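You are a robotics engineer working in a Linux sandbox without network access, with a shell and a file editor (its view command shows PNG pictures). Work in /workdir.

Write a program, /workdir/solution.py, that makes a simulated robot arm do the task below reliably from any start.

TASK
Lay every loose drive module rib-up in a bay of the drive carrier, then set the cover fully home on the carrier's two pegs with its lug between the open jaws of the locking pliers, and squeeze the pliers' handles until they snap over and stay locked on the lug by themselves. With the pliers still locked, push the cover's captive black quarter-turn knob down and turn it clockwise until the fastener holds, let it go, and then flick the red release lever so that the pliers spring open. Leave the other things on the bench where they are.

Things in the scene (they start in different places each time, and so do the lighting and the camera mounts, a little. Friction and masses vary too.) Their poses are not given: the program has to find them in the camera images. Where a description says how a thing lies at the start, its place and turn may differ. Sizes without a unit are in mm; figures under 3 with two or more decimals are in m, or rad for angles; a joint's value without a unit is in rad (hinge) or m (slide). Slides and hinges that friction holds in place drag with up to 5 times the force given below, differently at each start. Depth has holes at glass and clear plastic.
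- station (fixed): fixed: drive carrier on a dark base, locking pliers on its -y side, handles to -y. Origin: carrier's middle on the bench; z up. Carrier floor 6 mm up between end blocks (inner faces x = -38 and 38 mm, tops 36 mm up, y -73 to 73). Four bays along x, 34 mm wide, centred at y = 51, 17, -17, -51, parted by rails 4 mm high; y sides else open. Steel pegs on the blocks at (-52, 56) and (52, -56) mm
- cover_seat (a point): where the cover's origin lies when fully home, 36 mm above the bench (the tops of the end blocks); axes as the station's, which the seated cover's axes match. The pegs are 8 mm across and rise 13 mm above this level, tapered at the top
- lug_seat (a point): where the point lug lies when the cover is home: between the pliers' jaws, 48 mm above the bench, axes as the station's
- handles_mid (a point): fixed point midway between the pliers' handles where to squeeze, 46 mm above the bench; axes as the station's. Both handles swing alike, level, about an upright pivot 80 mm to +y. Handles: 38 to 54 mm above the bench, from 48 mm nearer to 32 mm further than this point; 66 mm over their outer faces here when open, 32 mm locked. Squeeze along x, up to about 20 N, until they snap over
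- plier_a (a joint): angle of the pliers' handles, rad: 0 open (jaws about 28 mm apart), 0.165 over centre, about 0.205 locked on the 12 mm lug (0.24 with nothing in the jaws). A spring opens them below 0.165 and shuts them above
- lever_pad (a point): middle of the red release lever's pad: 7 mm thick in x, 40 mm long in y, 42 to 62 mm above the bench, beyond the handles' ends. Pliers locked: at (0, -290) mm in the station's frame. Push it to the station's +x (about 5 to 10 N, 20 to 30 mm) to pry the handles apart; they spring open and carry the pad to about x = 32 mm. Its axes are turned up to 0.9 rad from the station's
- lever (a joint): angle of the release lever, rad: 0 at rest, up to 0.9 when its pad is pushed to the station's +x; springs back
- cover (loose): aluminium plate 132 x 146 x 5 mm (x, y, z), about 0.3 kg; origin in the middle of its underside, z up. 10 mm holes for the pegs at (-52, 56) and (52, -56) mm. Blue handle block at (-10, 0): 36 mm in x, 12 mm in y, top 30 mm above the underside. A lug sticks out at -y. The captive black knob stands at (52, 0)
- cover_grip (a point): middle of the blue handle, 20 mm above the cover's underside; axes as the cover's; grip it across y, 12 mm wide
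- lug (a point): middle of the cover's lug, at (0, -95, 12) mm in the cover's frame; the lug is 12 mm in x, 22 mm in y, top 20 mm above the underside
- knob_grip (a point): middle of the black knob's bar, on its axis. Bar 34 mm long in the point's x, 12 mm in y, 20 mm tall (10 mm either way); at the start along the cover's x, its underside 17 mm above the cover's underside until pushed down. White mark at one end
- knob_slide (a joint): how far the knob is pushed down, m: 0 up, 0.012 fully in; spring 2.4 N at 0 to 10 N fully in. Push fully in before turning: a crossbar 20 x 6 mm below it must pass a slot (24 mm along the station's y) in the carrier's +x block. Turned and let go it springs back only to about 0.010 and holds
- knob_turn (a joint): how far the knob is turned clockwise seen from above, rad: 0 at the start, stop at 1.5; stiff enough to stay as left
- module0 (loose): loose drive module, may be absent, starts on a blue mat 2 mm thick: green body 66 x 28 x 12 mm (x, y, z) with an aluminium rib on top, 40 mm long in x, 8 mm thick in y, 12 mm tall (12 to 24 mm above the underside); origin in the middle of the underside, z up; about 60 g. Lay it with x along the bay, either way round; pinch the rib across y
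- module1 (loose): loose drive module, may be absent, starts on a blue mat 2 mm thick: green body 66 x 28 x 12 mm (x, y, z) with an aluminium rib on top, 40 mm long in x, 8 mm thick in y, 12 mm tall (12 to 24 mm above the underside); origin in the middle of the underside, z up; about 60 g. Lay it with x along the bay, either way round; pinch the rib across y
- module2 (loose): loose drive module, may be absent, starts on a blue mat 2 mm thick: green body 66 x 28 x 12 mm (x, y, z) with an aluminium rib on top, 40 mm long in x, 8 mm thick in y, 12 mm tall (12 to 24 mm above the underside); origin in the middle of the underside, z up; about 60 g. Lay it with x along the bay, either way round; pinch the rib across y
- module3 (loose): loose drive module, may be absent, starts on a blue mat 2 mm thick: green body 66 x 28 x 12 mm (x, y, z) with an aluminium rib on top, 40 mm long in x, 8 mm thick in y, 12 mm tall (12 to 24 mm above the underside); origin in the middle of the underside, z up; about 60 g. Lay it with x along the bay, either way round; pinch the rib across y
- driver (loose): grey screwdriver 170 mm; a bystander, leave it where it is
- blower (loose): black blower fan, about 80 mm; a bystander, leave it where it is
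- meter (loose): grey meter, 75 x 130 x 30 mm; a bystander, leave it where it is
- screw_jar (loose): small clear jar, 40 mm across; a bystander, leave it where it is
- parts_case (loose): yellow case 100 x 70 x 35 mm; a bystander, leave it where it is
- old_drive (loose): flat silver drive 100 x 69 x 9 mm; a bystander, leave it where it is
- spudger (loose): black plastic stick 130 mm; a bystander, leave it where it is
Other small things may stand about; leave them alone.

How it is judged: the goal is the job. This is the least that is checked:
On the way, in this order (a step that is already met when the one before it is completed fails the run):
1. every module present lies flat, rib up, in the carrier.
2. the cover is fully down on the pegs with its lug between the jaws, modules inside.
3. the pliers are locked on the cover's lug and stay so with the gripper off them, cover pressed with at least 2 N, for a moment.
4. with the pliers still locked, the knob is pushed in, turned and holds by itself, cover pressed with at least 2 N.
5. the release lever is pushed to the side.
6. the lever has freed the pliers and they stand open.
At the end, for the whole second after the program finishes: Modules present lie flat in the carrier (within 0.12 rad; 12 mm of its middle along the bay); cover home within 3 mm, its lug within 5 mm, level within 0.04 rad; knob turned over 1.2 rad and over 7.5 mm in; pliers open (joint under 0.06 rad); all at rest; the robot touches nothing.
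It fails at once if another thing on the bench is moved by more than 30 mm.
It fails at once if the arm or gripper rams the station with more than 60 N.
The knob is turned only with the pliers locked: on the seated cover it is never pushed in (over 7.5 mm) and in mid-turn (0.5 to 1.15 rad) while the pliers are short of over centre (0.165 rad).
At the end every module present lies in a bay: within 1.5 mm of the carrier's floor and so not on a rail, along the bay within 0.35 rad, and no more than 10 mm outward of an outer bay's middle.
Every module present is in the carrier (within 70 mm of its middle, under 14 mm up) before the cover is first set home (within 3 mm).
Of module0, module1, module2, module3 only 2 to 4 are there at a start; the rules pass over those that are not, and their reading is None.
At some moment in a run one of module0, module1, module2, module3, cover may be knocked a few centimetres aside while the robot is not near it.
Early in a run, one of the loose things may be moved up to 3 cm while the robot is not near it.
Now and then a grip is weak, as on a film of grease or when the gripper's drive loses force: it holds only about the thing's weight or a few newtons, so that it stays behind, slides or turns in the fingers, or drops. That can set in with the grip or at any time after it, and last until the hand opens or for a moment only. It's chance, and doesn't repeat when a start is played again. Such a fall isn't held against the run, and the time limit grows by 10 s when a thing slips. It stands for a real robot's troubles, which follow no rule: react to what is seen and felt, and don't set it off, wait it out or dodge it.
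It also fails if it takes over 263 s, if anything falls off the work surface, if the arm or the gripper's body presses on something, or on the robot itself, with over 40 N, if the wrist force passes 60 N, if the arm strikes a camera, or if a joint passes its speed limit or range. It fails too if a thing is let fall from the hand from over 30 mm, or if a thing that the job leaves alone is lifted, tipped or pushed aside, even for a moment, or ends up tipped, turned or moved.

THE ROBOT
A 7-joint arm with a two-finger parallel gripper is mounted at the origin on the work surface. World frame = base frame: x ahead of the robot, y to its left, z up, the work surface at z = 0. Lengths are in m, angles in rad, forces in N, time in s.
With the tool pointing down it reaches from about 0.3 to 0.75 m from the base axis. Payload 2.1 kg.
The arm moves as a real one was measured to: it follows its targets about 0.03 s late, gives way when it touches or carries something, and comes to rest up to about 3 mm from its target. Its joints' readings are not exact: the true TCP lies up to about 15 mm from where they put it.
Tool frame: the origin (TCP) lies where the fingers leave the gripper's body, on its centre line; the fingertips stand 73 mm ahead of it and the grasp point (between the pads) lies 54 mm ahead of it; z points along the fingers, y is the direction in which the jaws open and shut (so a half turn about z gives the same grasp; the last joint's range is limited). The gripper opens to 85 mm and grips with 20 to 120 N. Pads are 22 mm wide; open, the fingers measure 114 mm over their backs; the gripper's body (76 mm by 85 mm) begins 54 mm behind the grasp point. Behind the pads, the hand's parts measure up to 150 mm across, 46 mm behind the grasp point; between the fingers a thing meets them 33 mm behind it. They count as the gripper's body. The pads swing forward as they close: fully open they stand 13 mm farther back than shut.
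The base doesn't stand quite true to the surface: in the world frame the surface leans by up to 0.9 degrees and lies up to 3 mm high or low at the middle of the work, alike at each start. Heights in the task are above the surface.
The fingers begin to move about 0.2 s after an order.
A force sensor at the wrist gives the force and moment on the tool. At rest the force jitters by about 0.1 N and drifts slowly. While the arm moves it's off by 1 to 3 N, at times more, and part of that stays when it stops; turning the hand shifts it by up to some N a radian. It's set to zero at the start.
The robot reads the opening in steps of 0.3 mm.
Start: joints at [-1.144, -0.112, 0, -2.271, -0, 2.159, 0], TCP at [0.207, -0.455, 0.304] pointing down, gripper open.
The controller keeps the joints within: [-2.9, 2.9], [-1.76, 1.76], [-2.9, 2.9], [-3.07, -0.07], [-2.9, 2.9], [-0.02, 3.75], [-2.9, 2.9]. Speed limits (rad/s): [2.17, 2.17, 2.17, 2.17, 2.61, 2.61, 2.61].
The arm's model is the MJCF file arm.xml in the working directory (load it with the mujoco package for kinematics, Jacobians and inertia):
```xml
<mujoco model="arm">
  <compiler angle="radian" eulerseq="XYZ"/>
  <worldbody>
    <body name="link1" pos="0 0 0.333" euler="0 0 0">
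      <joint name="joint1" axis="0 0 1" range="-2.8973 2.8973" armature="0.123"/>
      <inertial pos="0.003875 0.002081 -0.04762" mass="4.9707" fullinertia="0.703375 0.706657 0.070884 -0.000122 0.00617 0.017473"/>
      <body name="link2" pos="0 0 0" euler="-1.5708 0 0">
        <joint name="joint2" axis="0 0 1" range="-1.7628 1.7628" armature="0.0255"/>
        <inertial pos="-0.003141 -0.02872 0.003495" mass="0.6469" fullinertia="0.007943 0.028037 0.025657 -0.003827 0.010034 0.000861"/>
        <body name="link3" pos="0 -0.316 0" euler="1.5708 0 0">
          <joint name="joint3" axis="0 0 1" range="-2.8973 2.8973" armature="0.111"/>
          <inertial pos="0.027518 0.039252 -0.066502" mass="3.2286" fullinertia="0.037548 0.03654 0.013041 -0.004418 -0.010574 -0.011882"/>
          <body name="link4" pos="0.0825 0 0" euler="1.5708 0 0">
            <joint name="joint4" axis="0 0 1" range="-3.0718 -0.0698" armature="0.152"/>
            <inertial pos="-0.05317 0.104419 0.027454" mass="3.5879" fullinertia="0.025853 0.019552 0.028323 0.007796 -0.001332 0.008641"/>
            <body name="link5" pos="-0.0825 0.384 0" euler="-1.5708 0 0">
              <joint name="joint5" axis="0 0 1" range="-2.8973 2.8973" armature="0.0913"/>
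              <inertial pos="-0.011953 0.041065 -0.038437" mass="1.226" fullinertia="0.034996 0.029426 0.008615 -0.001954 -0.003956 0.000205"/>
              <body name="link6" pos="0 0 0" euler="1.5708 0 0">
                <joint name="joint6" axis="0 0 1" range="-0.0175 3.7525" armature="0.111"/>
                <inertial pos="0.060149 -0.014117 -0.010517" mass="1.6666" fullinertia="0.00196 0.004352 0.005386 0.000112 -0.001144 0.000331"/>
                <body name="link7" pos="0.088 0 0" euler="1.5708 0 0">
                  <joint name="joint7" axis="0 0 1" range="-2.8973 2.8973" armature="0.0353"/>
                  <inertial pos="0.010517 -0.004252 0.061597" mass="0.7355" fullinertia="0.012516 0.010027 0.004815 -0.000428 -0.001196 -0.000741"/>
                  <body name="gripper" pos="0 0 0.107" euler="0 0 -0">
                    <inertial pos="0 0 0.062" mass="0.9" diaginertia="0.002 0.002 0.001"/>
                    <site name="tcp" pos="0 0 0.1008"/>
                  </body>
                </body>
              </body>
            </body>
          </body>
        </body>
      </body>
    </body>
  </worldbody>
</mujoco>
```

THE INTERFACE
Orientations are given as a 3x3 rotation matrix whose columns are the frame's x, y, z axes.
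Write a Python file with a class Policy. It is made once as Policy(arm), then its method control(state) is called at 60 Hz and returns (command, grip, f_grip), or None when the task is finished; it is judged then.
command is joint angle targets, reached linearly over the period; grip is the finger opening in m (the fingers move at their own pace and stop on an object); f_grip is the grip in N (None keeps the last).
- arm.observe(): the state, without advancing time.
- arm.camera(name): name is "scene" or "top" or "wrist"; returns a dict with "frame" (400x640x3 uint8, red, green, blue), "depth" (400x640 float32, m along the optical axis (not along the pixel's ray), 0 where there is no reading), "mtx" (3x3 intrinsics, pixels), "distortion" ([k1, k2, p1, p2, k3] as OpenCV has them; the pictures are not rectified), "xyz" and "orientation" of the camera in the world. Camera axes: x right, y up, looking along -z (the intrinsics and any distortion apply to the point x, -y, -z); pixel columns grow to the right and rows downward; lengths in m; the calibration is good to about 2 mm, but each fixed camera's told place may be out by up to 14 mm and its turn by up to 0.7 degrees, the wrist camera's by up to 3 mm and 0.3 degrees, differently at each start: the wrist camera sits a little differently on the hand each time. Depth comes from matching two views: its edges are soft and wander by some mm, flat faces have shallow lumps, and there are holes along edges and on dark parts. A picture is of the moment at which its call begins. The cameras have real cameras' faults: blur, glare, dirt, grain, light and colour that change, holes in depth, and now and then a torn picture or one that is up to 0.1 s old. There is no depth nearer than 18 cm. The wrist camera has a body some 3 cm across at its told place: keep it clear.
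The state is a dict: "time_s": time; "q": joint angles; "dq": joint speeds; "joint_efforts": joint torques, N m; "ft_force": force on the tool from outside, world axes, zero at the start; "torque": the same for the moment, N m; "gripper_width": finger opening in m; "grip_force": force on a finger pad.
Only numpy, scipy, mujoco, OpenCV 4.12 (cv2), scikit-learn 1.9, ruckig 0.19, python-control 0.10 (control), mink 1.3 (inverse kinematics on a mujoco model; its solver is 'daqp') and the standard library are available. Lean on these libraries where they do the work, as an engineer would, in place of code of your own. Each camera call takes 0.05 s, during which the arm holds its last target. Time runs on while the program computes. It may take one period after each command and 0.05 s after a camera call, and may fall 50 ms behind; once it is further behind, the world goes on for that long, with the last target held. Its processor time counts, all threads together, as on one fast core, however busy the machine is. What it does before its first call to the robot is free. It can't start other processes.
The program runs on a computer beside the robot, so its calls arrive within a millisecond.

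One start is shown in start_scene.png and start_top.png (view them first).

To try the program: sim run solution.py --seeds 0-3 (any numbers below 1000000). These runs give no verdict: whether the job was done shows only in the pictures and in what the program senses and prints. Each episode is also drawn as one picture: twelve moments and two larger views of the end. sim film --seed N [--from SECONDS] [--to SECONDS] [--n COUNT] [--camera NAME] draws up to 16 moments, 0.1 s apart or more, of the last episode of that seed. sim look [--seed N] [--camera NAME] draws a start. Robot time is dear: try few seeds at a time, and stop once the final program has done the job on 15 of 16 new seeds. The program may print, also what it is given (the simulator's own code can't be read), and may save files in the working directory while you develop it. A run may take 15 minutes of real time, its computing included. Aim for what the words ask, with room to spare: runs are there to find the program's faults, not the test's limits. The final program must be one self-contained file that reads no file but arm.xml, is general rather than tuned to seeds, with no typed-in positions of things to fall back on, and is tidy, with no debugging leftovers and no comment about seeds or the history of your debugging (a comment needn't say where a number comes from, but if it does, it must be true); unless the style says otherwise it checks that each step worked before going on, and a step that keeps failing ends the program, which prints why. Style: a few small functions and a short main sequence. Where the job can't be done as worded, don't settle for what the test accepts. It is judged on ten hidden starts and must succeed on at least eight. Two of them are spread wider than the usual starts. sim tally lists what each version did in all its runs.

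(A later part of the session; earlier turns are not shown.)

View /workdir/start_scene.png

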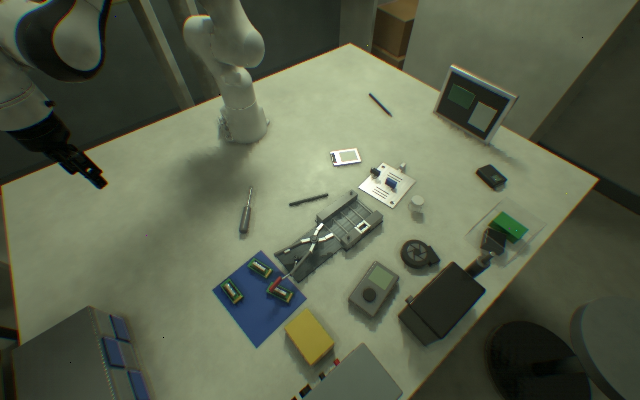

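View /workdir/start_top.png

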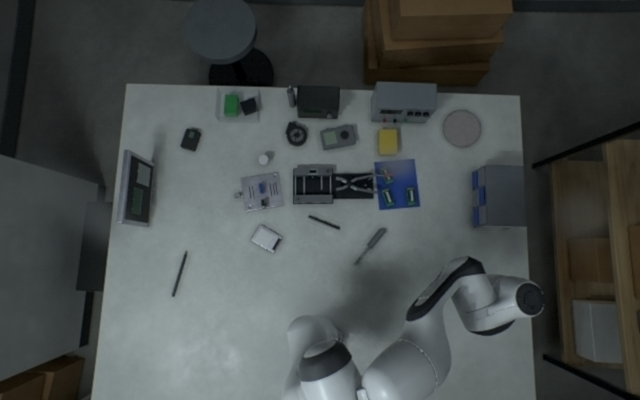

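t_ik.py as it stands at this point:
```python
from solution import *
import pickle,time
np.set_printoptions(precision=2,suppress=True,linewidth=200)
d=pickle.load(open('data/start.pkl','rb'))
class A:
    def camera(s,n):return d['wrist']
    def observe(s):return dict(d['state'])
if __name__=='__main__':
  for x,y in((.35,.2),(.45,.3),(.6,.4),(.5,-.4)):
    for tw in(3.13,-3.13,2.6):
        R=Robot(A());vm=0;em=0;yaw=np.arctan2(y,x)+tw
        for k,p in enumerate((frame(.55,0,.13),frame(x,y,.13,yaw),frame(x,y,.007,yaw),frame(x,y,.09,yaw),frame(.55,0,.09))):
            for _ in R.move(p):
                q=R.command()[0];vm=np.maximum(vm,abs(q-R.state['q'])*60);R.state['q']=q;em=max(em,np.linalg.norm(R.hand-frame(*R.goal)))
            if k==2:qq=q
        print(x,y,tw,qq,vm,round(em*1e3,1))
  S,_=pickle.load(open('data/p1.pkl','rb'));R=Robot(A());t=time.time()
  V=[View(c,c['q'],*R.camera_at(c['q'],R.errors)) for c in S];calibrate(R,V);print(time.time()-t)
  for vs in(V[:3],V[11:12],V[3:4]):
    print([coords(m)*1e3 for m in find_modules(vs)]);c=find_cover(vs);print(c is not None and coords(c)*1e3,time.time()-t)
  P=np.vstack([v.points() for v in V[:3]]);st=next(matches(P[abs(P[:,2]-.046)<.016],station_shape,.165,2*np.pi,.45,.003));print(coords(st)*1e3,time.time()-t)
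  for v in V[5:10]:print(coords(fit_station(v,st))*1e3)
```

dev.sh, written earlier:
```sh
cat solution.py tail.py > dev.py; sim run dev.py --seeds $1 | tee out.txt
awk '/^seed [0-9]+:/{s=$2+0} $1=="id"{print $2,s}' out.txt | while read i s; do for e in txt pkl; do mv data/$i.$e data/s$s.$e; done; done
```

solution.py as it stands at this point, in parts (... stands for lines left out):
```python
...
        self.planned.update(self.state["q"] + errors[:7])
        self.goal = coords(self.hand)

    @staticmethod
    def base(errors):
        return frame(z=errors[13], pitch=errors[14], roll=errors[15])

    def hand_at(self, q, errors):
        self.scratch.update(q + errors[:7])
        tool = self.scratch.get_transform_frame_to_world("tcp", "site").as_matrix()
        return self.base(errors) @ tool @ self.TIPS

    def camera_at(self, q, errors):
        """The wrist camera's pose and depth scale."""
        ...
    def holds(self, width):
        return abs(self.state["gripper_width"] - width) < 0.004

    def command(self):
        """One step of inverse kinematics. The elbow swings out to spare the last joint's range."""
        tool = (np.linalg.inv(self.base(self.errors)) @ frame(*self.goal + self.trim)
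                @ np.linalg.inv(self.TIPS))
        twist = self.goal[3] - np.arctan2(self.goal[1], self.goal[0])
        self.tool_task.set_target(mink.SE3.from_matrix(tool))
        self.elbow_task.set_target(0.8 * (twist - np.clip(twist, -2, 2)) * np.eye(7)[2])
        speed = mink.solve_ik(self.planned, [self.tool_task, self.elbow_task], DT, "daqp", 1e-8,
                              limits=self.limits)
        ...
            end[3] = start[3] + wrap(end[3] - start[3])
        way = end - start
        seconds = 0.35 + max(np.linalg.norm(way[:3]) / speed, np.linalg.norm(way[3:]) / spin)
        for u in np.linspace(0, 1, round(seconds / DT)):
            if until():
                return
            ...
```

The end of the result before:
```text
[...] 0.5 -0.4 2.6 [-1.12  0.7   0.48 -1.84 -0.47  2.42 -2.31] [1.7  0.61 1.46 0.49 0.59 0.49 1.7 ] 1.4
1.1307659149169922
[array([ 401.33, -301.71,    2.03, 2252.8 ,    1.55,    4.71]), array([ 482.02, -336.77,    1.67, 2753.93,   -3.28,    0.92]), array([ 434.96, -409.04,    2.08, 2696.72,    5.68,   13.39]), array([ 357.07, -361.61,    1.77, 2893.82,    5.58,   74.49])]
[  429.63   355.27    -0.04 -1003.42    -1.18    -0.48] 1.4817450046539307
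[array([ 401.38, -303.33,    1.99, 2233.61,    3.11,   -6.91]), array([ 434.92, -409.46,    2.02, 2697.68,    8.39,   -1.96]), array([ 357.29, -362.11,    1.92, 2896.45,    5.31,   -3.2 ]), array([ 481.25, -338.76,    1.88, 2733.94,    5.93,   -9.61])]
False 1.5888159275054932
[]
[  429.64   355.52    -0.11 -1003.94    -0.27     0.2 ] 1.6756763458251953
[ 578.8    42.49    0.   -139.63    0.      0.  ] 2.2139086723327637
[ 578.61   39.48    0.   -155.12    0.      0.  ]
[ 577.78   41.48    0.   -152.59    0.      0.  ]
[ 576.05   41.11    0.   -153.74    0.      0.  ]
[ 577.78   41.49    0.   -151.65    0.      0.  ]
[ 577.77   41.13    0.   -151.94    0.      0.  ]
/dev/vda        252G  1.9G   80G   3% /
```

```bash
cd /workdir; python - <<'E'
s=open('solution.py').read()
s=s.replace('''    def command(self):
        """One step of inverse kinematics. The elbow swings out to spare the last joint's range."""
''','''    @staticmethod
    def swing(goal):
        """Angle of joint 3: the elbow swings out where the last joint would run out of range."""
        twist = goal[3] - np.arctan2(goal[1], goal[0])
        return twist - np.clip(twist, -2.4, 2.4)

    def command(self):
        """One step of inverse kinematics towards the goal."""
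''')
s=s.replace('''        twist = self.goal[3] - np.arctan2(self.goal[1], self.goal[0])
''','')
s=s.replace("0.8 * (twist - np.clip(twist, -2, 2)) *","self.swing(self.goal) *")
s=s.replace('''        for u in np.linspace''','''        seconds += 3 * abs(self.swing(end) - self.swing(start))
        for u in np.linspace''')
open('solution.py','w').write(s)
E
python t_ik.py | head -12; bash dev.sh 0; cat data/s0.txt
```

```text
0.35 0.2 3.13 [ 2.27 -0.24 -1.88 -2.72 -0.58  2.73 -2.72] [1.7  1.7  1.7  0.55 1.7  1.64 1.34] 41.8
0.35 0.2 -3.13 [-1.23 -0.24  1.88 -2.72  0.58  2.73  2.72] [1.7  1.7  1.7  0.55 1.7  1.64 1.34] 41.8
0.35 0.2 2.6 [ 0.3   0.15  0.2  -2.71 -0.11  2.86 -2.52] [1.07 0.97 0.4  0.49 0.53 0.99 1.11] 0.2
0.45 0.3 3.13 [-0.19  0.57  0.74 -2.21 -0.69  2.53 -2.66] [1.63 0.79 1.7  0.49 1.13 0.59 0.88] 3.8
0.45 0.3 -3.13 [ 1.37  0.57 -0.74 -2.21  0.69  2.53  2.66] [1.7  0.79 1.66 0.49 1.13 0.59 1.1 ] 12.5
0.45 0.3 2.6 [ 0.37  0.42  0.2  -2.25 -0.17  2.65 -2.48] [1.07 0.68 0.4  0.49 0.34 0.68 1.08] 0.1
0.6 0.4 3.13 [ 0.05  1.02  0.73 -1.41 -0.74  2.15 -2.76] [1.07 0.57 0.68 0.49 0.48 0.38 0.88] 0.1
0.6 0.4 -3.13 [ 1.12  1.02 -0.73 -1.41  0.74  2.15  2.76] [1.07 0.57 0.81 0.49 0.57 0.38 1.1 ] 0.1
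0.6 0.4 2.6 [ 0.43  0.86  0.2  -1.45 -0.2   2.29 -2.49] [1.07 0.57 0.41 0.49 0.31 0.5  1.09] 0.0
0.5 -0.4 3.13 [-1.34  0.81  0.73 -1.81 -0.73  2.33 -2.69] [1.07 0.67 0.83 0.49 0.72 0.38 1.13] 0.1
0.5 -0.4 -3.13 [-0.01  0.81 -0.73 -1.81  0.73  2.33  2.69] [1.07 0.67 0.67 0.49 0.72 0.38 0.86] 0.1
0.5 -0.4 2.6 [-0.87  0.64  0.2  -1.85 -0.19  2.47 -2.48] [1.07 0.57 0.51 0.49 0.32 0.56 1.6 ] 0.1
seed 0: ran (131.44 s, 1.26 s of it while the program computed)
  peaks (forces smoothed over 0.04 s; joint_speed as a share of its limit): {'wrist_N': 26.2, 'joint_speed': 0.96}
  printed:
    id 780626
    Done: every step was checked.
seed 0 drawn, picture: /workdir/pics/film_3_0.png
1 run
6.7 calibrate [ -0.   -2.6  -4.3  11.7  -6.8  10.1  -0.   -0.    0.    0.1  -0.5  -1.7  -0.8   0.2  -2.2 -10.9  -0.3]
19.1 calibrate [ -0.   -0.   -4.3  11.8  -7.8  13.2   1.2   0.1   1.3   0.2  -0.8  -2.9   1.3  -0.6  -4.1 -11.1  -3.2]
19.1 calibrate [  0.   -0.3  -3.3  12.8  -8.1  12.8  -0.   -1.6   1.7  -1.3  -1.   -2.9   1.5   0.9  -3.7 -11.   -2.7]
19.1 calibrate [ -0.   -0.4  -3.3  12.7  -8.1  12.9   0.   -1.6   1.7  -1.4  -1.   -2.9   1.5   0.9  -3.6 -11.   -2.7]
19.1 locate_station [ 577.    40.7    0.  -151.2    0.     0. ]
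19.1 find_modules 
        [ -72.8 -466.7    2.2 2866.3    2.    30.8]
        [ -36.5 -389.8    1.8 2912.5    6.7   13. ]
        [-122.5 -367.1    2.1 2374.3    9.5   13.3]
        [-157.5 -431.8    1.9 3048.5   10.2   36.9]
21.9 find_modules 
        [-122.2 -367.5    2.  2382.2    1.5   -8.5]
        [-157.2 -432.2    2.1 3049.2    7.1    8.6]
        [ -37.2 -390.     1.9 2900.     7.1    4.9]
23.9 press [-122.3 -367.7   17.1 -759.3    0.9   -0.5] gz 16.0 F[0.  0.  0.1] Tz 0.00 w 22.1
24.6 grip [-121.5 -367.9   15.9 -759.3   -0.6   -0.1] gz 16.0 F[-0.4  0.1  0.2] Tz 0.00 w 6.2
25.4 pick True
29.0 press [ 0.4 51.2 19.9 -0.  -0.3  0.2] gz 17.7 F[-3.7 -0.3  9.2] Tz 0.02 w 6.2
29.4 grip [ 0.6 51.3 19.1  0.  -0.7  0.3] gz 17.7 F[-2.1 -0.6  2.9] Tz 0.02 w 18.1
31.1 find_modules 
        [  -0.1   50.8    6.1 3138.6    4.3   -7.4]
33.2 find_modules 
        [ -36.9 -390.1    2.1 2900.5    7.5   -1.2]
        [ -72.7 -467.1    2.1 2850.9    4.7   -1. ]
35.2 press [ -37.4 -390.    17.1 -241.2    0.6    0.5] gz 16.1 F[-1.6 -0.4  0.6] Tz 0.01 w 22.1
35.9 grip [ -36.4 -390.6   16.2 -241.    -0.8    0.1] gz 16.1 F[-1.5 -0.2 -0.1] Tz 0.03 w 6.2
36.7 pick True
40.2 press [ 0.4 17.2 19.9 -0.2 -0.1  0.2] gz 17.7 F[-4.3 -0.3 10.9] Tz 0.02 w 6.2
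40.6 grip [ 0.7 17.2 19.1 -0.2 -0.5  0.3] gz 17.7 F[-2.2 -0.4  2.8] Tz 0.02 w 18.1
42.3 find_modules 
        [    0.3    17.2     6.  -3140.4     8.9    -0.8]
        [   0.4   50.8    6.1 3139.6    5.1   -3.2]
        [ -17.4   33.9    6.  1544.3   -4.1  -10.5]
44.7 find_modules 
        [   0.    17.3    5.9 3138.7    4.6   -6.7]
        [  -0.2   50.6    6.1 3141.6    4.4   -4.6]
        [ -17.4   33.7    5.9 1589.7   -3.9   -3.3]
46.5 press [ -18.5   33.4   30.  1589.6    0.5    1.8] gz 27.9 F[-7.1 -3.8 22.9] Tz 0.08 w 22.1
47.1 grip [ -17.9   34.5   27.6 1590.    -1.1    0.3] gz 27.9 F[-1.6 -2.9  0.4] Tz 0.04 w 0.0
47.7 grip [ -17.6   34.6   27.8 1590.    -1.3   -0.3] gz 27.9 F[-1.8 -3.1  0.1] Tz 0.03 w 13.9
48.5 pick False
50.9 find_modules 
        [    0.1    17.2     6.  -3141.4     7.     -1.3]
        [  -0.    50.8    6.2 3139.9    4.1   -3.2]
        [ -17.2   33.9    6.  1569.3   -3.4  -12.4]
53.3 find_modules 
        [  -0.    17.6    6.  3138.5    2.6   -9.5]
        [  -0.2   50.7    6.1 3136.6    3.9   -3.1]
        [ -17.5   34.2    6.  1564.1   -3.9  -13.2]
55.1 press [ -18.6   33.9   30.1 1564.5    0.5    2.5] gz 28.0 F[-6.  -4.  20.9] Tz 0.07 w 22.1
55.7 grip [ -18.    34.6   27.9 1563.8   -1.1    0.6] gz 28.0 F[-1.4 -3.3  0.1] Tz 0.02 w 0.0
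56.3 grip [ -17.7   34.7   28.1 1563.8   -1.2    0.1] gz 28.0 F[-1.8 -3.2 -0.1] Tz 0.04 w 13.9
57.1 pick False
59.5 find_modules 
        [   0.2   17.5    6.  3139.9    5.4  -10.5]
        [   0.1   50.9    6.1 3137.9    4.    -9.3]
61.7 find_modules 
        [-157.4 -432.5    2.1 3046.8    5.4    5.8]
63.8 press [-157.5 -432.5   17.3  -94.8    1.     0.6] gz 16.1 F[-1.4 -0.2  0. ] Tz 0.01 w 22.1
64.4 grip [-156.8 -433.1   16.1  -94.7   -0.5   -0.3] gz 16.1 F[-1.9 -0.3 -0.1] Tz 0.01 w 6.2
65.2 pick True
68.8 press [  0.  -17.   19.9  -0.1   0.7  -0.1] gz 18.7 F[-6.6 -0.7  7.6] Tz 0.02 w 6.2
69.2 grip [  0.3 -16.9  19.2  -0.2   0.4   0. ] gz 18.7 F[-1.9 -0.4  0.1] Tz 0.01 w 18.1
70.9 find_modules 
        [   0.3   17.2    6.  3140.8    8.2    2.1]
        [   0.2  -16.6    6.  3139.7    7.    -5. ]
        [   -4.     50.8     6.1 -3140.2     1.6    -9.2]
        [ -17.7    4.9    5.9 1575.5    2.9  -13.9]
73.3 find_modules 
        [   0.3  -16.5    6.  3139.1    5.7    2.1]
        [   -0.9    24.6     5.9 -3131.5     3.3     7.4]
        [   -3.4    50.5     6.1 -3135.2     4.     -2.5]
77.0 press [-1.1 24.5 21.5 10.  -0.  -0.3] gz 19.9 F[-2.1 -1.   1.9] Tz 0.01 w 22.1
77.6 grip [ 0.  19.2 21.5 10.1  0.6 -5.2] gz 19.9 F[-3.8 -7.7  4.1] Tz -0.11 w 6.2
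78.4 pick True
80.7 press [ -0.3 -51.   21.2   0.1   0.4  -0.1] gz 20.0 F[-4.8 -1.   8.1] Tz 0.04 w 6.2
81.1 grip [  0.1 -50.8  20.4   0.1   0.1   0.1] gz 20.0 F[-1.8 -0.4  0.1] Tz 0.02 w 18.1
82.8 find_modules 
        [   -0.1   -16.7     5.9 -3139.2     3.9    -4.5]
        [    1.5   -50.4     5.9 -3137.1     7.2    19. ]
        [   -4.     51.9     6.1 -3135.6     4.7    -8.2]
85.1 find_modules 
        [ -73.  -467.7    2.2 2850.7    4.9   10.3]
87.2 press [ -73.3 -467.6   17.3 -290.8    0.7    0.8] gz 16.2 F[-1.4 -0.1  0.1] Tz 0.01 w 22.1
87.8 grip [ -72.4 -468.2   16.3 -290.7   -0.7    0.2] gz 16.2 F[-1.3  0.1  0.5] Tz 0.01 w 6.2
88.6 pick True
92.3 press [-0.1 17.  20.   0.1  1.  -0.2] gz 19.0 F[-5.7 -1.2 13.4] Tz 0.01 w 6.2
92.8 grip [ 0.3 17.1 19.7 -0.   0.4  0.1] gz 19.0 F[-1.8 -0.4  0.2] Tz 0.01 w 18.1
94.4 find_modules 
        [   0.4   17.1    6.  3135.7    5.9   -1.2]
        [   -4.     52.      6.1 -3137.4     2.7   -10.7]
        [    1.4   -50.2     5.9 -3140.      5.     12.4]
        [   0.4  -16.9    6.  3131.1    6.9    1.7]
94.4 load_modules None
94.4 find_cover [-193.7  287.8   -0.2 -852.8   -0.4    0.8]
96.4 find_cover [-194.2  287.7   -0.  -854.7    2.4    0. ]
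98.5 press [-201.   294.9    8.1 -854.8   -1.    -0.3] gz 7.0 F[-0.2  0.4  0.1] Tz 0.01 w 26.0
99.1 grip [-200.4  295.8    7.  -854.8   -0.5    0.9] gz 7.0 F[-0.4  0.   0.7] Tz -0.01 w 10.2
100.0 pick True
101.8 cover_in_hand [ 8.7  0.1 -7.1 -0.1 42.6 -0. ]
104.5 press [-9.5 -0.  42.8 -0.  -0.2 -0. ] gz 37.0 F[-5.8 -0.7  9.5] Tz 0.03 w 10.2
105.0 grip [-8.3  0.3 41.8 -0.  -2.7  0.8] gz 37.0 F[-4.3 -1.1  8.9] Tz 0.00 w 22.1
106.6 find_cover [ 0.7 -0.  35.9  3.8 -0.7  1.1]
106.6 seat_cover None
110.6 grip [    0.1  -220.1    28.3 -1571.8    -3.3     2. ] gz 22.0 F[-4.1 -5.6 14.2] Tz 0.04 w 29.7
111.5 grip [    0.8  -214.9    21.9 -1570.7    -0.6     3.2] gz 22.0 F[ 1.  -0.2  0.1] Tz -0.00 w 84.9
114.7 handle_span 0.029215465305401377
117.1 grip [52.  -0.  59.8 -0.2  0.2 -0.2] gz 60.0 F[-2.9 -0.7  1.3] Tz -0.02 w 9.6
118.2 press [51.8 -0.1 47.2 -0.2  0.8 -0.2] gz 37.3 F[-6.6 -0.7 19.4] Tz -0.01 w 9.6
120.8 grip [   52.5     0.7    41.9 -1477.6     1.2     2.4] gz 37.3 F[-1.3 -0.9 10.7] Tz 0.02 w 21.5
123.8 knob_state (np.float64(1.476025350881824), np.float64(0.010048187308085148))
130.1 handle_span 0.06518762394424317
```

View /workdir/pics/film_3_0.png

```bash
cd /workdir; cat > lg.py <<'E'
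import sys,pickle
from solution import *
np.set_printoptions(precision=1,suppress=True,linewidth=200)
d=pickle.load(open(f'data/s{sys.argv[1]}.pkl','rb'));L=d['log']
v=abs(np.diff(L[:,-7:],axis=0))/np.diff(L[:,:1],axis=0);print('vmax',v.max(0),L[v.argmax(0),0])
for a in sys.argv[2:]:
    t0,t1,n=map(float,a.split(','))
    for r in L[(L[:,0]>t0)&(L[:,0]<t1)][::int(n)]:print('%.2f'%r[0],relative(d['st'],frame(*r[1:7]))[:4]*1e3,relative(d['st'],frame(*r[7:13]))*1e3,r[13:16],r[16:19]*100,r[19:21]*[1e3,1])
    print()
E
python lg.py 0 27.6,29.5,6 98.8,105,10 109.2,111.2,5 117,121,8 125.5,128.5,6
```

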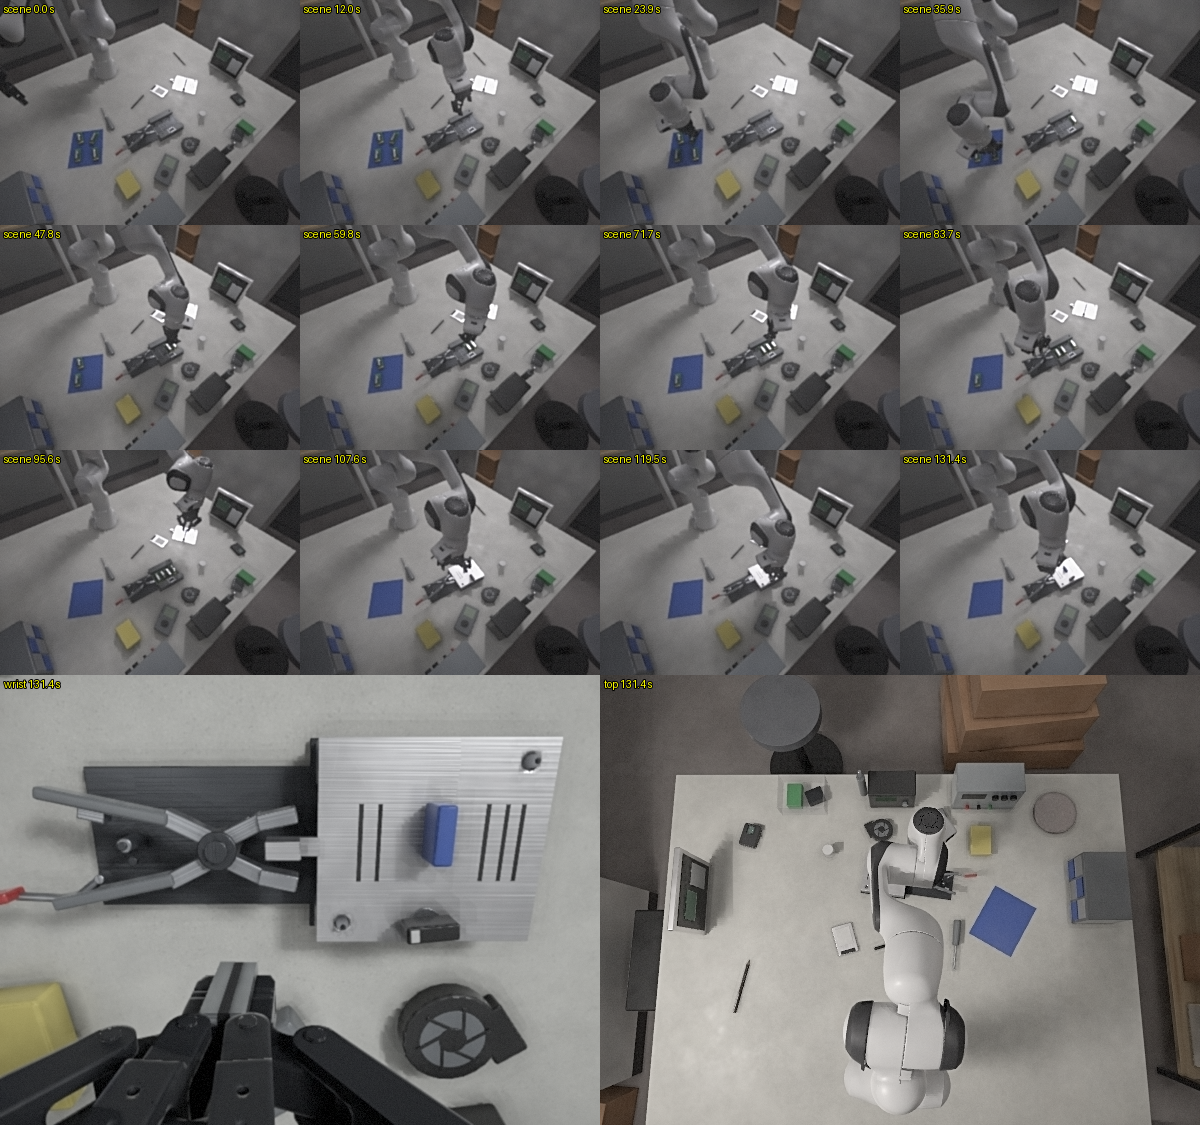

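```text
vmax [2.1 1.  2.  1.2 1.5 0.8 1.8] [ 12.5   6.   12.5   6.   10.  106.  100.7]
27.62 [ 0.  51.  36.3 -0. ] [-0.5 49.6 38.1 -2.7  4.  -3. ] [-1.6 -0.2 -2.1] [-14.2   8.2   0.8] [ 6.2 51.8]
27.72 [ 0. 51. 32. -0.] [-0.1 49.6 24.9 -2.7  1.1 -2.3] [-2.1 -0.2 -4.2] [-15.6  10.8   1.4] [ 6.2 51.8]
27.82 [ 0. 51. 32. -0.] [ 1.9 50.3 28.3 -2.6 -4.4 -0.6] [-1.2 -0.1 -0.7] [-14.2  -0.7   1.1] [ 6.2 51.8]
27.92 [ 0. 51. 32. -0.] [ 1.7 50.4 33.1 -2.2 -3.1 -0.6] [-1.4 -0.8  0.4] [-14.6   5.2   1.2] [ 6.2 51.8]
28.02 [ 0. 51. 32. -0.] [ 0.1 50.5 32.1 -1.1  1.5 -1.2] [-1.5 -0.3 -0.6] [-13.6   4.8   1.3] [ 6.2 51.8]
28.12 [ 0. 51. 32. -0.] [-0.6 50.7 30.9 -0.6  3.  -1.4] [-2.  -0.3 -1.1] [-14.    9.2   2.4] [ 6.2 51.8]
28.22 [ 0. 51. 32. -0.] [ 0.2 51.  31.2 -0.4  0.2 -0.3] [-1.8 -0.2 -0.7] [-13.5   3.9   1.2] [ 6.2 51.8]
28.32 [ 0.  51.  30.3 -0. ] [ 0.2 51.  31.2 -0.2  0.2 -0.2] [-1.8 -0.3 -0.7] [-15.7   5.    1.5] [ 6.2 51.8]
28.42 [ 0.  51.  28.3 -0. ] [-0.3 50.9 30.4 -0.1  1.3 -0.4] [-2.2 -0.5 -0.1] [-15.1   7.8   0.5] [ 6.2 51.8]
28.52 [ 0.  51.  26.3 -0. ] [-0.4 50.8 28.  -0.1  1.2 -0.4] [-2.1 -0.9 -0.7] [-15.4   7.1   1.4] [ 6.2 51.8]
28.62 [ 0.  51.  24.3 -0. ] [-0.5 50.7 25.2 -0.1  0.9 -0.4] [-1.7 -0.4 -1. ] [-15.5   6.5   0.9] [ 6.2 51.8]
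28.72 [ 0.  51.  22.3 -0. ] [-0.5 50.8 23.3 -0.   0.7 -0.3] [-1.6 -0.1 -0.7] [-13.8   6.2   1.7] [ 6.2 51.8]
28.82 [ 0.  51.  20.3 -0. ] [-0.4 50.9 21.6  0.   0.6 -0.2] [-1.9 -0.6 -0.7] [-15.2   7.4   1.2] [ 6.2 51.8]
28.92 [ 0.  51.  18.3 -0. ] [-0.  51.  19.9  0.   0.5 -0.2] [-4.5 -1.   1.1] [-26.3  67.1   0.7] [ 6.2 52.1]
29.02 [ 0.  51.  17.7 -0. ] [ 0.5 51.2 19.9 -0.  -0.7  0.3] [-2.6 -0.6  3.1] [-18.3  34.    1.8] [ 6.2 52.3]
29.12 [ 0.  51.  17.7 -0. ] [ 0.5 51.2 19.9 -0.  -0.7  0.3] [-2.3 -0.6  3.5] [-17.   24.9   1.6] [ 6.2 52.4]
29.22 [ 0.  51.  17.7 -0. ] [ 0.3 51.2 19.4 -0.   0.   0.1] [-1.7 -0.8  0.4] [-14.9   5.7   1.1] [12.2  0. ]
29.32 [ 0.  51.  17.7 -0. ] [ 0.6 51.2 19.1 -0.  -0.6  0.3] [-2.8 -0.8  5.3] [-26.   37.6   2.8] [18.1  2.9]
29.42 [ 0.  51.  17.7 -0. ] [ 0.6 51.3 19.1  0.  -0.7  0.3] [-2.1 -0.6  2.9] [-17.5  18.8   1.7] [18.1  1.5]

98.81 [-200.8  295.2    7.  -854.7] [-200.4  295.6    6.8 -854.8   -0.8    0.7] [-0.2  0.1  0.2] [-4.3 -0.8 -1.6] [15.3  0. ]
98.97 [-200.8  295.2    7.  -854.7] [-200.4  295.8    7.  -854.8   -0.5    0.9] [-0.4 -0.1  0.8] [-14.1   6.3   0.7] [10.2 98.7]
99.14 [-200.8  295.2    7.  -854.7] [-200.4  295.8    7.1 -854.8   -0.5    0.9] [-0.5  0.   0.7] [-13.6   6.5  -0.6] [10.2 98.7]
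99.31 [-200.8  295.2   12.3 -854.7] [-200.3  295.9    7.3 -854.8   -0.5    1.3] [-0.6 -0.1 -3.8] [-4.   4.1 -0.9] [10.2 98.3]
99.47 [-200.8  295.2   32.8 -854.7] [-199.5  297.3   19.9 -854.5    0.2    3.8] [ 0.7  0.5 -5.4] [ 1.1 -0.7 -0. ] [10.2 98.2]
99.64 [-200.8  295.2   61.5 -854.7] [-199.8  298.    53.  -853.7    1.4    4.5] [ 0.5 -0.1 -1.6] [ 1.  -0.7 -0.9] [10.2 98.2]
99.81 [-200.8  295.2   83.3 -854.7] [-201.   297.3   78.8 -853.3    2.     3.2] [-0.1  0.2 -2.5] [-1.8  1.5  0.1] [10.2 98.2]
99.97 [-200.8  295.2   90.  -854.7] [-201.6  296.6   88.8 -853.5    2.     2.1] [-0.2  0.3 -2. ] [-2.  -0.2  0.9] [10.2 98.2]
100.14 [-200.   294.    90.  -851.1] [-201.8  296.2   88.2 -853.6    1.8    0.4] [-0.5  0.4 -3.6] [1.7 3.6 0.1] [10.2 98.2]
100.31 [-191.3  280.5   90.  -812.2] [-197.   290.2   87.6 -826.1    1.3   -1.5] [-1.2  2.2 -3.6] [31.1 12.   1. ] [10.2 98.2]
100.47 [-169.7  247.1   90.  -715.3] [-178.   261.2   87.5 -743.4    0.7   -4.3] [-1.6  3.1 -4.4] [23.2 13.2  0.3] [10.2 98.2]
100.64 [-136.5  195.8   90.  -566.8] [-146.7  212.2   88.1 -605.3    0.4   -4.5] [-1.2  1.9 -3.5] [ 9.8 11.5 -0.2] [10.2 98.2]
100.81 [ -97.5  135.3   90.  -391.8] [-108.5  151.9   87.9 -433.4    0.6   -4.7] [-0.4  1.1 -3.6] [12.3  1.3  0.2] [10.2 98.2]
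100.97 [ -59.9   77.2   90.  -223.6] [ -69.1   87.6   88.6 -262.4   -2.6   -1.1] [-1.   0.8 -2.8] [-20.1   3.7   1.3] [10.2 98.2]
101.14 [-30.9  32.3  90.  -93.6] [ -37.3   38.    87.5 -119.6   -2.1   -4.4] [-0.8 -1.2 -4.2] [-32.1   1.4   1.9] [10.2 98.2]
101.31 [-14.6   7.1  90.  -20.5] [-18.1  10.4  87.9 -32.1  -0.6  -3.7] [-1.  -2.  -3.8] [-26.   -0.4   3.2] [10.2 98.2]
101.47 [-10.1   0.1  90.   -0.3] [-10.9  -0.7  87.7  -2.1   1.1  -2.7] [-1.4 -1.5 -3. ] [-29.    2.5   1.8] [10.2 98.2]
101.64 [-10.  -0.  90.  -0.] [-11.2   1.1  87.6   1.3   1.9  -1.3] [-1.4 -0.1 -3.2] [-6.6  9.5  1.5] [10.2 98.2]
101.81 [-10.  -0.  90.  -0.] [-11.2   0.8  87.6   0.3   1.8  -1.5] [-1.7 -0.5 -3.3] [-14.3  10.1   1.7] [10.2 98.2]
102.03 [-10.   -0.   85.1  -0. ] [-11.4   0.8  87.2   0.3   2.6  -1.8] [-1.3 -0.  -2. ] [-12.5   5.1   1.2] [10.2 98.2]
102.19 [-10.    0.   66.9  -0. ] [-12.3   0.7  72.3  -0.2   8.1  -2.6] [-2.6 -0.5 -1.7] [-12.5   8.7   1.4] [10.2 98.2]
102.36 [-10.   0.  62.  -0.] [-11.5   0.6  54.7  -0.    6.1  -2.5] [-1.5 -0.5 -6.3] [-12.6   8.2   0.9] [10.2 98.2]
102.53 [-10.   0.  62.  -0.] [-9.9  1.  61.2 -0.1  0.2 -0.9] [-1.7 -0.5 -2.5] [-10.3   7.    1.5] [10.2 98.2]
102.69 [-10.   0.  62.  -0.] [-11.1   0.   61.5  -0.    3.7  -1.4] [-1.9 -0.7 -3.5] [-13.6  14.7   1.2] [10.2 98.2]
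102.86 [-10.    0.   61.5  -0. ] [-10.5   0.   61.6   0.    1.2  -0.5] [-1.7 -0.3 -2.9] [-12.3   6.2   0.1] [10.2 98.2]
103.03 [-10.   0.  59.  -0.] [-10.6  -0.   60.3   0.    1.8  -0.5] [-2.1 -0.  -3.3] [-12.9  10.7   1.2] [10.2 98.2]
103.19 [-10.    0.   56.5  -0. ] [-10.5  -0.   56.8   0.    1.4  -0.5] [-1.6 -0.4 -3.4] [-13.   10.4   1. ] [10.2 98.2]
103.36 [-10.   0.  54.  -0.] [-10.2  -0.   54.7   0.    1.2  -0.4] [-1.8 -0.1 -3.1] [-12.1  11.2   2.1] [10.2 98.2]
103.53 [-10.    0.   51.5  -0. ] [-10.1  -0.   52.1  -0.    1.4  -0.4] [-1.7 -0.2 -3.5] [-12.7  10.2   0.1] [10.2 98.2]
103.69 [-10.   0.  49.  -0.] [-10.   -0.1  49.6  -0.    1.3  -0.4] [-1.7 -0.2 -3.3] [-11.7  10.2   2.3] [10.2 98.2]
103.86 [-10.    0.   46.5  -0. ] [-10.   -0.1  47.2  -0.    1.4  -0.4] [-1.7 -0.3 -2.9] [-12.6   9.9   2.2] [10.2 98.2]
104.03 [-10.   0.  44.  -0.] [-10.   -0.1  44.6  -0.    1.4  -0.4] [-1.7 -0.5 -3.1] [-12.6   9.9   0.3] [10.2 98.2]
104.19 [-10.    0.   41.5  -0. ] [-9.5 -0.  43.  -0.  -0.2 -0. ] [-2.  -0.4 -1.1] [-20.    9.   -0.7] [10.2 98.4]
104.36 [-10.   0.  39.  -0.] [-9.5 -0.  42.9 -0.  -0.3 -0. ] [-4.  -0.5  4.5] [-18.1  59.9   1.9] [10.2 99. ]
104.53 [-10.   0.  37.  -0.] [-9.5 -0.  42.8 -0.  -0.2 -0. ] [-5.4 -0.7  9.3] [-21.9  97.2   2.2] [10.2 99.7]
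104.69 [-10.   0.  37.  -0.] [-9.5 -0.  42.8 -0.  -0.2 -0. ] [-5.4 -0.7  9.2] [-22.9  96.6   2. ] [10.2 99.7]
104.86 [-10.   0.  37.  -0.] [-8.4  0.3 41.8 -0.  -2.5  0.8] [-2.8 -0.9  9.5] [-31.5  40.5   0.5] [22.1  5. ]

109.21 [    0.   -215.     23.7 -1570.8] [    0.2  -214.     23.  -1568.9    -1.8    -0.6] [ 0.4  0.1 -2.7] [-2.6 -4.1  0.6] [84.9  0. ]
109.29 [    0.   -215.     22.  -1570.8] [    1.1  -214.2    17.4 -1569.     -2.4     2. ] [ 1.  -0.4 -2.4] [-2.7 -8.   0.8] [84.9  0. ]
109.38 [    0.   -215.     22.  -1570.8] [    3.1  -214.5    21.1 -1568.9    -3.1     7. ] [ 1.8  0.1 -0.3] [ -6.8 -15.4   1.1] [84.9  0. ]
109.46 [    0.   -215.     22.  -1570.8] [    3.   -214.3    24.6 -1568.8    -2.7     5.6] [ 1.2 -0.5  1.1] [ -7.8 -12.8   0.1] [84.9  0. ]
109.54 [    0.   -215.     22.  -1570.8] [    1.3  -214.3    23.9 -1569.1    -1.9     0.6] [ 1.3 -0.7  0.4] [ -4.4 -14.9  -0.6] [84.9  0. ]
109.62 [    0.   -215.     22.  -1570.8] [   -0.4  -214.6    21.8 -1570.2    -1.3    -3.2] [ 0.4 -0.2 -0.2] [-2.1 -1.8 -0.1] [84.9  0. ]
109.71 [    0.   -215.     22.  -1570.8] [   -0.   -215.2    21.4 -1571.1    -1.6    -1.2] [ 1.  -0.6  0.4] [-5.8 -7.8  0.4] [84.9  0. ]
109.79 [    0.   -215.     22.  -1570.8] [    0.3  -215.3    21.6 -1571.2    -1.8     0.1] [ 0.7 -0.3  0. ] [-4.6 -7.5 -1.2] [84.9  0. ]
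109.88 [    0.   -215.     22.  -1570.8] [    0.4  -215.2    21.6 -1571.1    -1.8     0.1] [ 0.9 -0.3 -0. ] [-5.1 -9.7 -0.5] [84.9  0. ]
109.96 [    0.   -215.     22.  -1570.8] [    0.4  -215.2    21.6 -1571.1    -1.8     0.1] [ 1.  -0.3  0.1] [-5.9 -8.9  0.4] [84.9  0. ]
110.04 [    0.   -215.     22.  -1570.8] [    0.4  -215.2    21.6 -1571.1    -1.8     0.1] [ 1.  -0.4  0.1] [-5.8 -9.9 -0.8] [81.5  0. ]
110.12 [    0.   -215.     22.  -1570.8] [    0.4  -215.2    21.6 -1571.1    -1.8     0.1] [-1.6 -0.5  7.4] [-25.8  52.2  -0.9] [70.5  6.7]
110.21 [    0.   -215.     22.  -1570.8] [    0.4  -217.1    24.6 -1571.     -2.7     1.4] [-1.9 -3.9  8.4] [-103.6   85.1   24.1] [58.6 19. ]
110.29 [    0.   -215.     22.  -1570.8] [    0.4  -218.8    26.8 -1570.7    -2.9     2.2] [-3.7 -4.9 13.3] [-130.2  143.9   31.7] [46.1 19.2]
110.38 [    0.   -215.     22.  -1570.8] [    0.2  -220.     28.2 -1571.6    -3.3     2. ] [-4.  -4.9 10.4] [-113.9  128.    -0.6] [33.1  4.9]
110.46 [    0.   -215.     22.  -1570.8] [    0.1  -220.1    28.3 -1571.8    -3.3     2. ] [-4.2 -5.4 13.6] [-136.1  133.8    3.6] [29.7 34.6]
110.54 [    0.   -215.     22.  -1570.8] [    0.1  -220.1    28.3 -1571.8    -3.3     2. ] [-4.2 -5.6 13.9] [-139.6  137.2    2. ] [29.7 34.6]
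110.62 [    0.   -215.     22.  -1570.8] [    0.1  -220.1    28.3 -1571.8    -3.3     2. ] [-4.4 -5.6 14.4] [-137.5  141.7    3.2] [29.4 38.4]
110.71 [    0.   -215.     22.  -1570.8] [    0.1  -220.1    28.3 -1571.8    -3.3     2. ] [-4.4 -5.7 14.6] [-142.5  141.1    2.2] [29.4 38.4]
110.79 [    0.   -215.     22.  -1570.8] [   -0.1  -219.7    27.8 -1571.6    -2.9     1.3] [ 0.7 -2.5  1.8] [-31.    0.3   2.1] [33.1  0. ]
110.88 [    0.   -215.     22.  -1570.8] [   -0.8  -215.3    22.9 -1568.6     0.8    -2.4] [ 1.1  0.6 -0.4] [ 6.  -6.2 -0.4] [45.3  0. ]
110.96 [    0.   -215.     22.  -1570.8] [   -0.2  -213.5    20.  -1568.8     0.8    -0.6] [ 1.   0.5 -0.9] [  4.8 -11.5  -1.3] [57.7  0. ]
111.04 [    0.   -215.     22.  -1570.8] [    0.3  -214.3    20.8 -1569.9    -0.1     1.4] [0.7 0.1 0.4] [-6.7 -9.8  0.6] [69.6  0. ]
111.12 [    0.   -215.     22.  -1570.8] [    0.8  -214.9    21.8 -1570.7    -0.5     3.1] [ 0.8 -0.3  0.3] [-8.4 -9.5  0.3] [80.7  0. ]

117.01 [52. -0. 60. -0.] [52.  -0.  59.8 -0.2  0.2 -0.2] [-2.8 -0.7  1.4] [-25.4  35.2  -0.4] [ 9.6 81.4]
117.14 [52. -0. 58. -0.] [51.9 -0.1 59.8 -0.2  0.3 -0.2] [-2.5 -0.7  2.3] [-24.3  23.4   0.8] [ 9.6 81.5]
117.28 [52.  -0.  55.3 -0. ] [51.9 -0.1 58.5 -0.2  0.6 -0.3] [-2.1 -0.5  3.3] [-17.3  14.4  -0.9] [ 9.6 81.6]
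117.41 [52.  -0.  52.7 -0. ] [51.9 -0.1 55.7 -0.2  0.6 -0.2] [-2.5 -0.6  4.5] [-15.3  31.2  -1.6] [ 9.6 81.7]
117.54 [52. -0. 50. -0.] [51.9 -0.1 53.9 -0.2  0.7 -0.2] [-2.8 -0.7  5.8] [-16.6  40.   -0.7] [ 9.6 81.9]
117.67 [52.  -0.  47.3 -0. ] [51.9 -0.1 51.9 -0.2  0.7 -0.2] [-3.4 -0.5  7. ] [-17.1  47.5  -0.6] [ 9.6 82. ]
117.81 [52.  -0.  44.7 -0. ] [51.9 -0.1 49.7 -0.2  0.7 -0.2] [-3.2 -0.6  8.6] [-18.4  56.4   0.1] [ 9.6 82.2]
117.94 [52. -0. 42. -0.] [51.9 -0.1 47.8 -0.2  0.7 -0.2] [-3.6 -0.6  9.5] [-17.9  65.9  -1.1] [ 9.6 82.4]
118.08 [52.  -0.  39.3 -0. ] [51.9 -0.1 47.4 -0.2  0.5 -0.1] [-6.1 -0.5 15.4] [-21.8 134.6   0. ] [ 9.6 83.3]
118.21 [52.  -0.  37.3 -0. ] [51.8 -0.1 47.2 -0.2  0.8 -0.2] [-6.5 -0.7 19.5] [-23.9 149.9   1.3] [ 9.6 83.8]
118.34 [52.  -0.  37.3 -4.3] [51.8 -0.1 47.2 -0.4  0.8  0.1] [-6.6 -1.3 19.4] [-41.5 151.1   0.2] [ 9.6 83.9]
118.47 [ 52.   -0.   37.3 -26.4] [ 51.8  -0.   47.2 -13.5   1.    0.8] [-6.8 -1.6 19.5] [-48.9 150.1  11.3] [ 9.6 83.9]
118.61 [ 52.   -0.   37.3 -75.7] [ 51.8  -0.   47.2 -55.1   1.1   1.2] [-6.4 -1.6 19.3] [-47.8 150.9  12. ] [ 9.6 83.9]
118.74 [  52.    -0.    37.3 -156.2] [  51.8   -0.    47.2 -127.4    1.4    1.6] [-6.4 -1.  19.2] [-43.6 147.2  11.9] [ 9.6 83.9]
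118.88 [  52.    -0.    37.3 -267.4] [  51.8    0.    47.2 -231.     1.6    1.9] [-6.4 -1.7 19. ] [-40.9 149.5   9.5] [ 9.6 83.9]
119.01 [  52.    -0.    37.3 -405. ] [  51.8    0.1   47.2 -362.4    1.9    2. ] [-6.3 -1.2 18.9] [-33.9 152.8  11.6] [ 9.6 83.9]
119.14 [  52.    -0.    37.3 -562. ] [  51.9    0.1   47.2 -515.3    2.2    2. ] [-6.  -1.  18.6] [-26.8 153.6   8.7] [ 9.6 83.9]
119.28 [  52.    -0.    37.3 -729.4] [  51.9    0.2   47.2 -681.2    2.5    1.8] [-5.7 -0.1 18.7] [-14.  156.4   8.8] [ 9.6 83.8]
119.41 [  52.    -0.    37.3 -897.5] [  52.     0.2   47.2 -850.3    2.7    1.6] [-4.6  0.2 18.5] [-11.6 155.3   8. ] [ 9.6 83.8]
119.54 [   52.     -0.     37.3 -1056.3] [   52.      0.3    47.2 -1012.8     2.9     1.3] [-4.9  0.1 19. ] [-17.8 151.8   7.1] [ 9.6 83.8]
119.67 [   52.     -0.     37.3 -1196.7] [   52.1     0.3    47.2 -1159.2     3.      1.1] [-5.3 -0.3 19.4] [-20.8 149.1   7.9] [ 9.6 83.8]
119.81 [   52.     -0.     37.3 -1311.5] [   52.1     0.4    47.2 -1281.5     3.1     0.9] [-4.6 -0.  18.9] [-25.6 147.6   7.7] [ 9.6 83.8]
119.94 [   52.     -0.     37.3 -1396. ] [   52.2     0.4    47.2 -1374.4     3.1     0.7] [-4.1 -0.9 19.1] [-29.  143.5   7.5] [ 9.6 83.8]
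120.08 [   52.     -0.     37.3 -1449.1] [   52.2     0.4    47.2 -1435.5     2.5     0.7] [-4.2 -0.8 18.8] [-28.4 142.7   7.6] [ 9.6 83.8]
120.21 [   52.     -0.     37.3 -1474.1] [   52.2     0.4    47.2 -1467.2     1.9     0.7] [-4.1 -1.1 18.7] [-27.9 139.6   8.2] [ 9.6 83.8]
120.34 [   52.     -0.     37.3 -1479.9] [   52.2     0.4    47.2 -1476.7     1.7     0.7] [-4.1 -1.1 18.7] [-25.9 139.4   9.5] [ 9.6 83.8]
120.47 [   52.     -0.     37.3 -1480. ] [   52.2     0.4    47.2 -1477.1     1.6     0.7] [-4.  -1.2 18.8] [-27.5 139.4   9.6] [ 9.6 83.8]
120.61 [   52.     -0.     37.3 -1480. ] [   52.2     0.4    47.1 -1477.1     1.6     0.6] [-2.5 -1.1 13. ] [-26.6  97.1   6.2] [11.3 34.3]
120.74 [   52.     -0.     37.3 -1480. ] [   52.5     0.6    42.1 -1477.5     1.2     2.1] [ 2.7 -0.6  2.4] [-17.3 -39.8   4. ] [21.5  0. ]
120.88 [   52.     -0.     37.4 -1480. ] [   52.5     0.7    41.9 -1477.6     1.2     2.4] [-1.3 -1.2 10.3] [-26.8  62.8   0.2] [21.5  5.2]

125.51 [ -26.  -290.    74.6   -0. ] [ -26.8 -288.8   85.4    1.8    3.6    1.5] [-1.6  0.1  2.6] [-14.3   3.5   1.1] [0. 0.]
125.61 [ -26.  -290.    57.7   -0. ] [ -27.6 -288.8   68.9    1.2    5.5    1.8] [-1.6  0.9  1.8] [-13.3   7.9   1.6] [0. 0.]
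125.71 [ -26.  -290.    46.8   -0. ] [ -27.7 -289.1   47.3    0.8    5.5    1.3] [-1.7 -0.  -1.8] [-15.6   8.8   1.7] [0. 0.]
125.81 [ -26. -290.   45.   -0.] [ -27.2 -289.5   38.3    0.7    2.8    0.1] [-1.8 -0.  -2.5] [-14.8   7.7   1. ] [0. 0.]
125.91 [ -26. -290.   45.   -0.] [ -25.2 -290.    43.1    0.7   -3.    -1.6] [-2.   0.   0.4] [-18.1  -0.2   1. ] [0. 0.]
126.01 [ -26. -290.   45.   -0.] [ -25.9 -289.7   46.6    0.3   -0.3   -0.3] [-2.  -0.5  1.5] [-14.    7.2   1.7] [0. 0.]
126.11 [ -26. -290.   45.   -0.] [ -26.9 -289.4   45.1    0.2    3.     0.8] [-1.7 -0.7  0.5] [-14.8   5.3   0.7] [0. 0.]
126.21 [ -26. -290.   45.   -0.] [ -26.8 -289.4   44.     0.2    2.6    0.7] [-1.7 -0.5 -0.1] [-15.4   7.    1.2] [0. 0.]
126.31 [ -26. -290.   45.   -0.] [ -25.9 -289.7   44.5    0.1    0.2   -0. ] [-1.3 -0.5  0.2] [-15.9   3.5   1.4] [0. 0.]
126.41 [ -25.9 -290.    45.    -0. ] [ -25.8 -289.7   44.6    0.    -0.1   -0. ] [-1.8 -0.2  0.1] [-14.2   7.6   1.5] [0. 0.]
126.51 [ -25. -290.   45.   -0.] [ -25.7 -289.7   44.7    0.    -0.3   -0.1] [-1.7 -0.5 -0.1] [-15.5   6.5   2.8] [0. 0.]
126.61 [ -23. -290.   45.   -0.] [ -24.6 -290.1   45.3    0.    -2.    -0.6] [-2.1 -0.   0.3] [-12.7   8.9   1.5] [0. 0.]
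126.71 [ -19.7 -290.    45.    -0. ] [ -21.9 -290.5   45.5    0.7   -4.2   -1. ] [-2.3 -0.5  0.7] [-16.9  10.3   1.9] [0. 0.]
126.81 [ -15.4 -290.    45.    -0. ] [ -18.1 -290.5   45.1    2.1   -4.1   -0.3] [-2.  -0.1 -0.1] [-15.5   8.8   0.4] [0. 0.]
126.91 [ -10.2 -290.    45.    -0. ] [ -13.2 -290.6   44.9    3.    -4.     0.2] [-4.2 -1.4  0.5] [-59.1  65.8   2.5] [-0.  1.]
127.01 [  -4.5 -290.    45.    -0. ] [  -9.8 -291.1   45.     2.6    0.3    1.7] [-5.8 -1.4  0.9] [-44.4 107.8   3.4] [-0.   1.8]
127.11 [   1.1 -290.    45.    -0. ] [  -4.5 -291.8   44.9    2.1   -0.2    1.6] [-5.4 -2.1  1.1] [-60.8 102.    3. ] [-0.   1.7]
127.21 [   6.2 -290.    45.    -0. ] [   2.2 -292.1   44.9    2.    -2.6    1. ] [-3.9 -2.4  0. ] [-79.8  69.7   0.8] [-0.   1.3]
127.31 [  10.4 -290.    45.    -0. ] [   7.8 -291.9   44.9    2.1   -3.6    0.8] [-3.  -2.1  0.4] [-71.9  42.6   1.3] [-0.   0.9]
127.41 [  13.4 -290.    45.    -0. ] [  11.9 -291.5   44.9    2.3   -4.     0.7] [-2.8 -2.2  0.6] [-56.   26.3  -0. ] [-0.   0.6]
127.51 [  15.2 -290.    45.    -0. ] [  14.5 -290.8   44.9    2.8   -3.9    0.8] [-1.5 -1.   0. ] [-17.3   5.4   1.8] [-0.  0.]
127.61 [  15.9 -290.    45.    -0. ] [  15.9 -289.9   44.9    3.    -3.6    0.9] [-1.5 -0.   0.3] [-13.5   4.8   0.4] [0. 0.]
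127.71 [  16. -290.   45.   -0.] [  16.2 -289.9   44.9    3.    -3.5    1. ] [-1.8 -0.2  0.3] [-13.9   8.1   2.1] [0. 0.]
127.81 [  13.7 -290.    45.    -0. ] [  16.1 -289.9   44.9    3.    -3.4    1. ] [-1.5 -0.3  0.4] [-15.1   4.3   0.9] [0. 0.]
127.91 [   5. -290.   45.   -0.] [  12.6 -289.7   43.9    1.9    1.1    2. ] [ 0.3 -0.4 -0.2] [-18.2 -11.8   0.8] [0. 0.]
128.01 [  -3.7 -290.    45.    -0. ] [   2.  -289.6   43.4   -0.7    4.5    2.6] [-1.2  1.  -0.1] [-14.4   5.9   0.7] [0. 0.]
128.11 [  -6. -290.   45.   -0.] [  -6.4 -290.2   44.9   -0.6    1.1    1.5] [-3.4  0.4  0.7] [-14.6  24.5   1.1] [0. 0.]
128.21 [  -6.  -290.    45.8   -0. ] [  -6.8 -290.1   45.7   -0.3   -0.6    1.1] [-1.6 -0.4  0.3] [-15.    4.1   1.4] [0. 0.]
128.31 [  -6.  -290.    51.7   -0. ] [  -5.5 -290.3   46.7   -0.    -2.9    0.5] [-1.7 -0.3 -0.9] [-15.6   6.4   1.1] [0. 0.]
128.41 [  -6.  -290.    63.1   -0. ] [  -4.4 -290.5   53.2    0.1   -5.1    0. ] [-1.1 -0.3 -1.9] [-17.7   6.4   1.4] [0. 0.]
```

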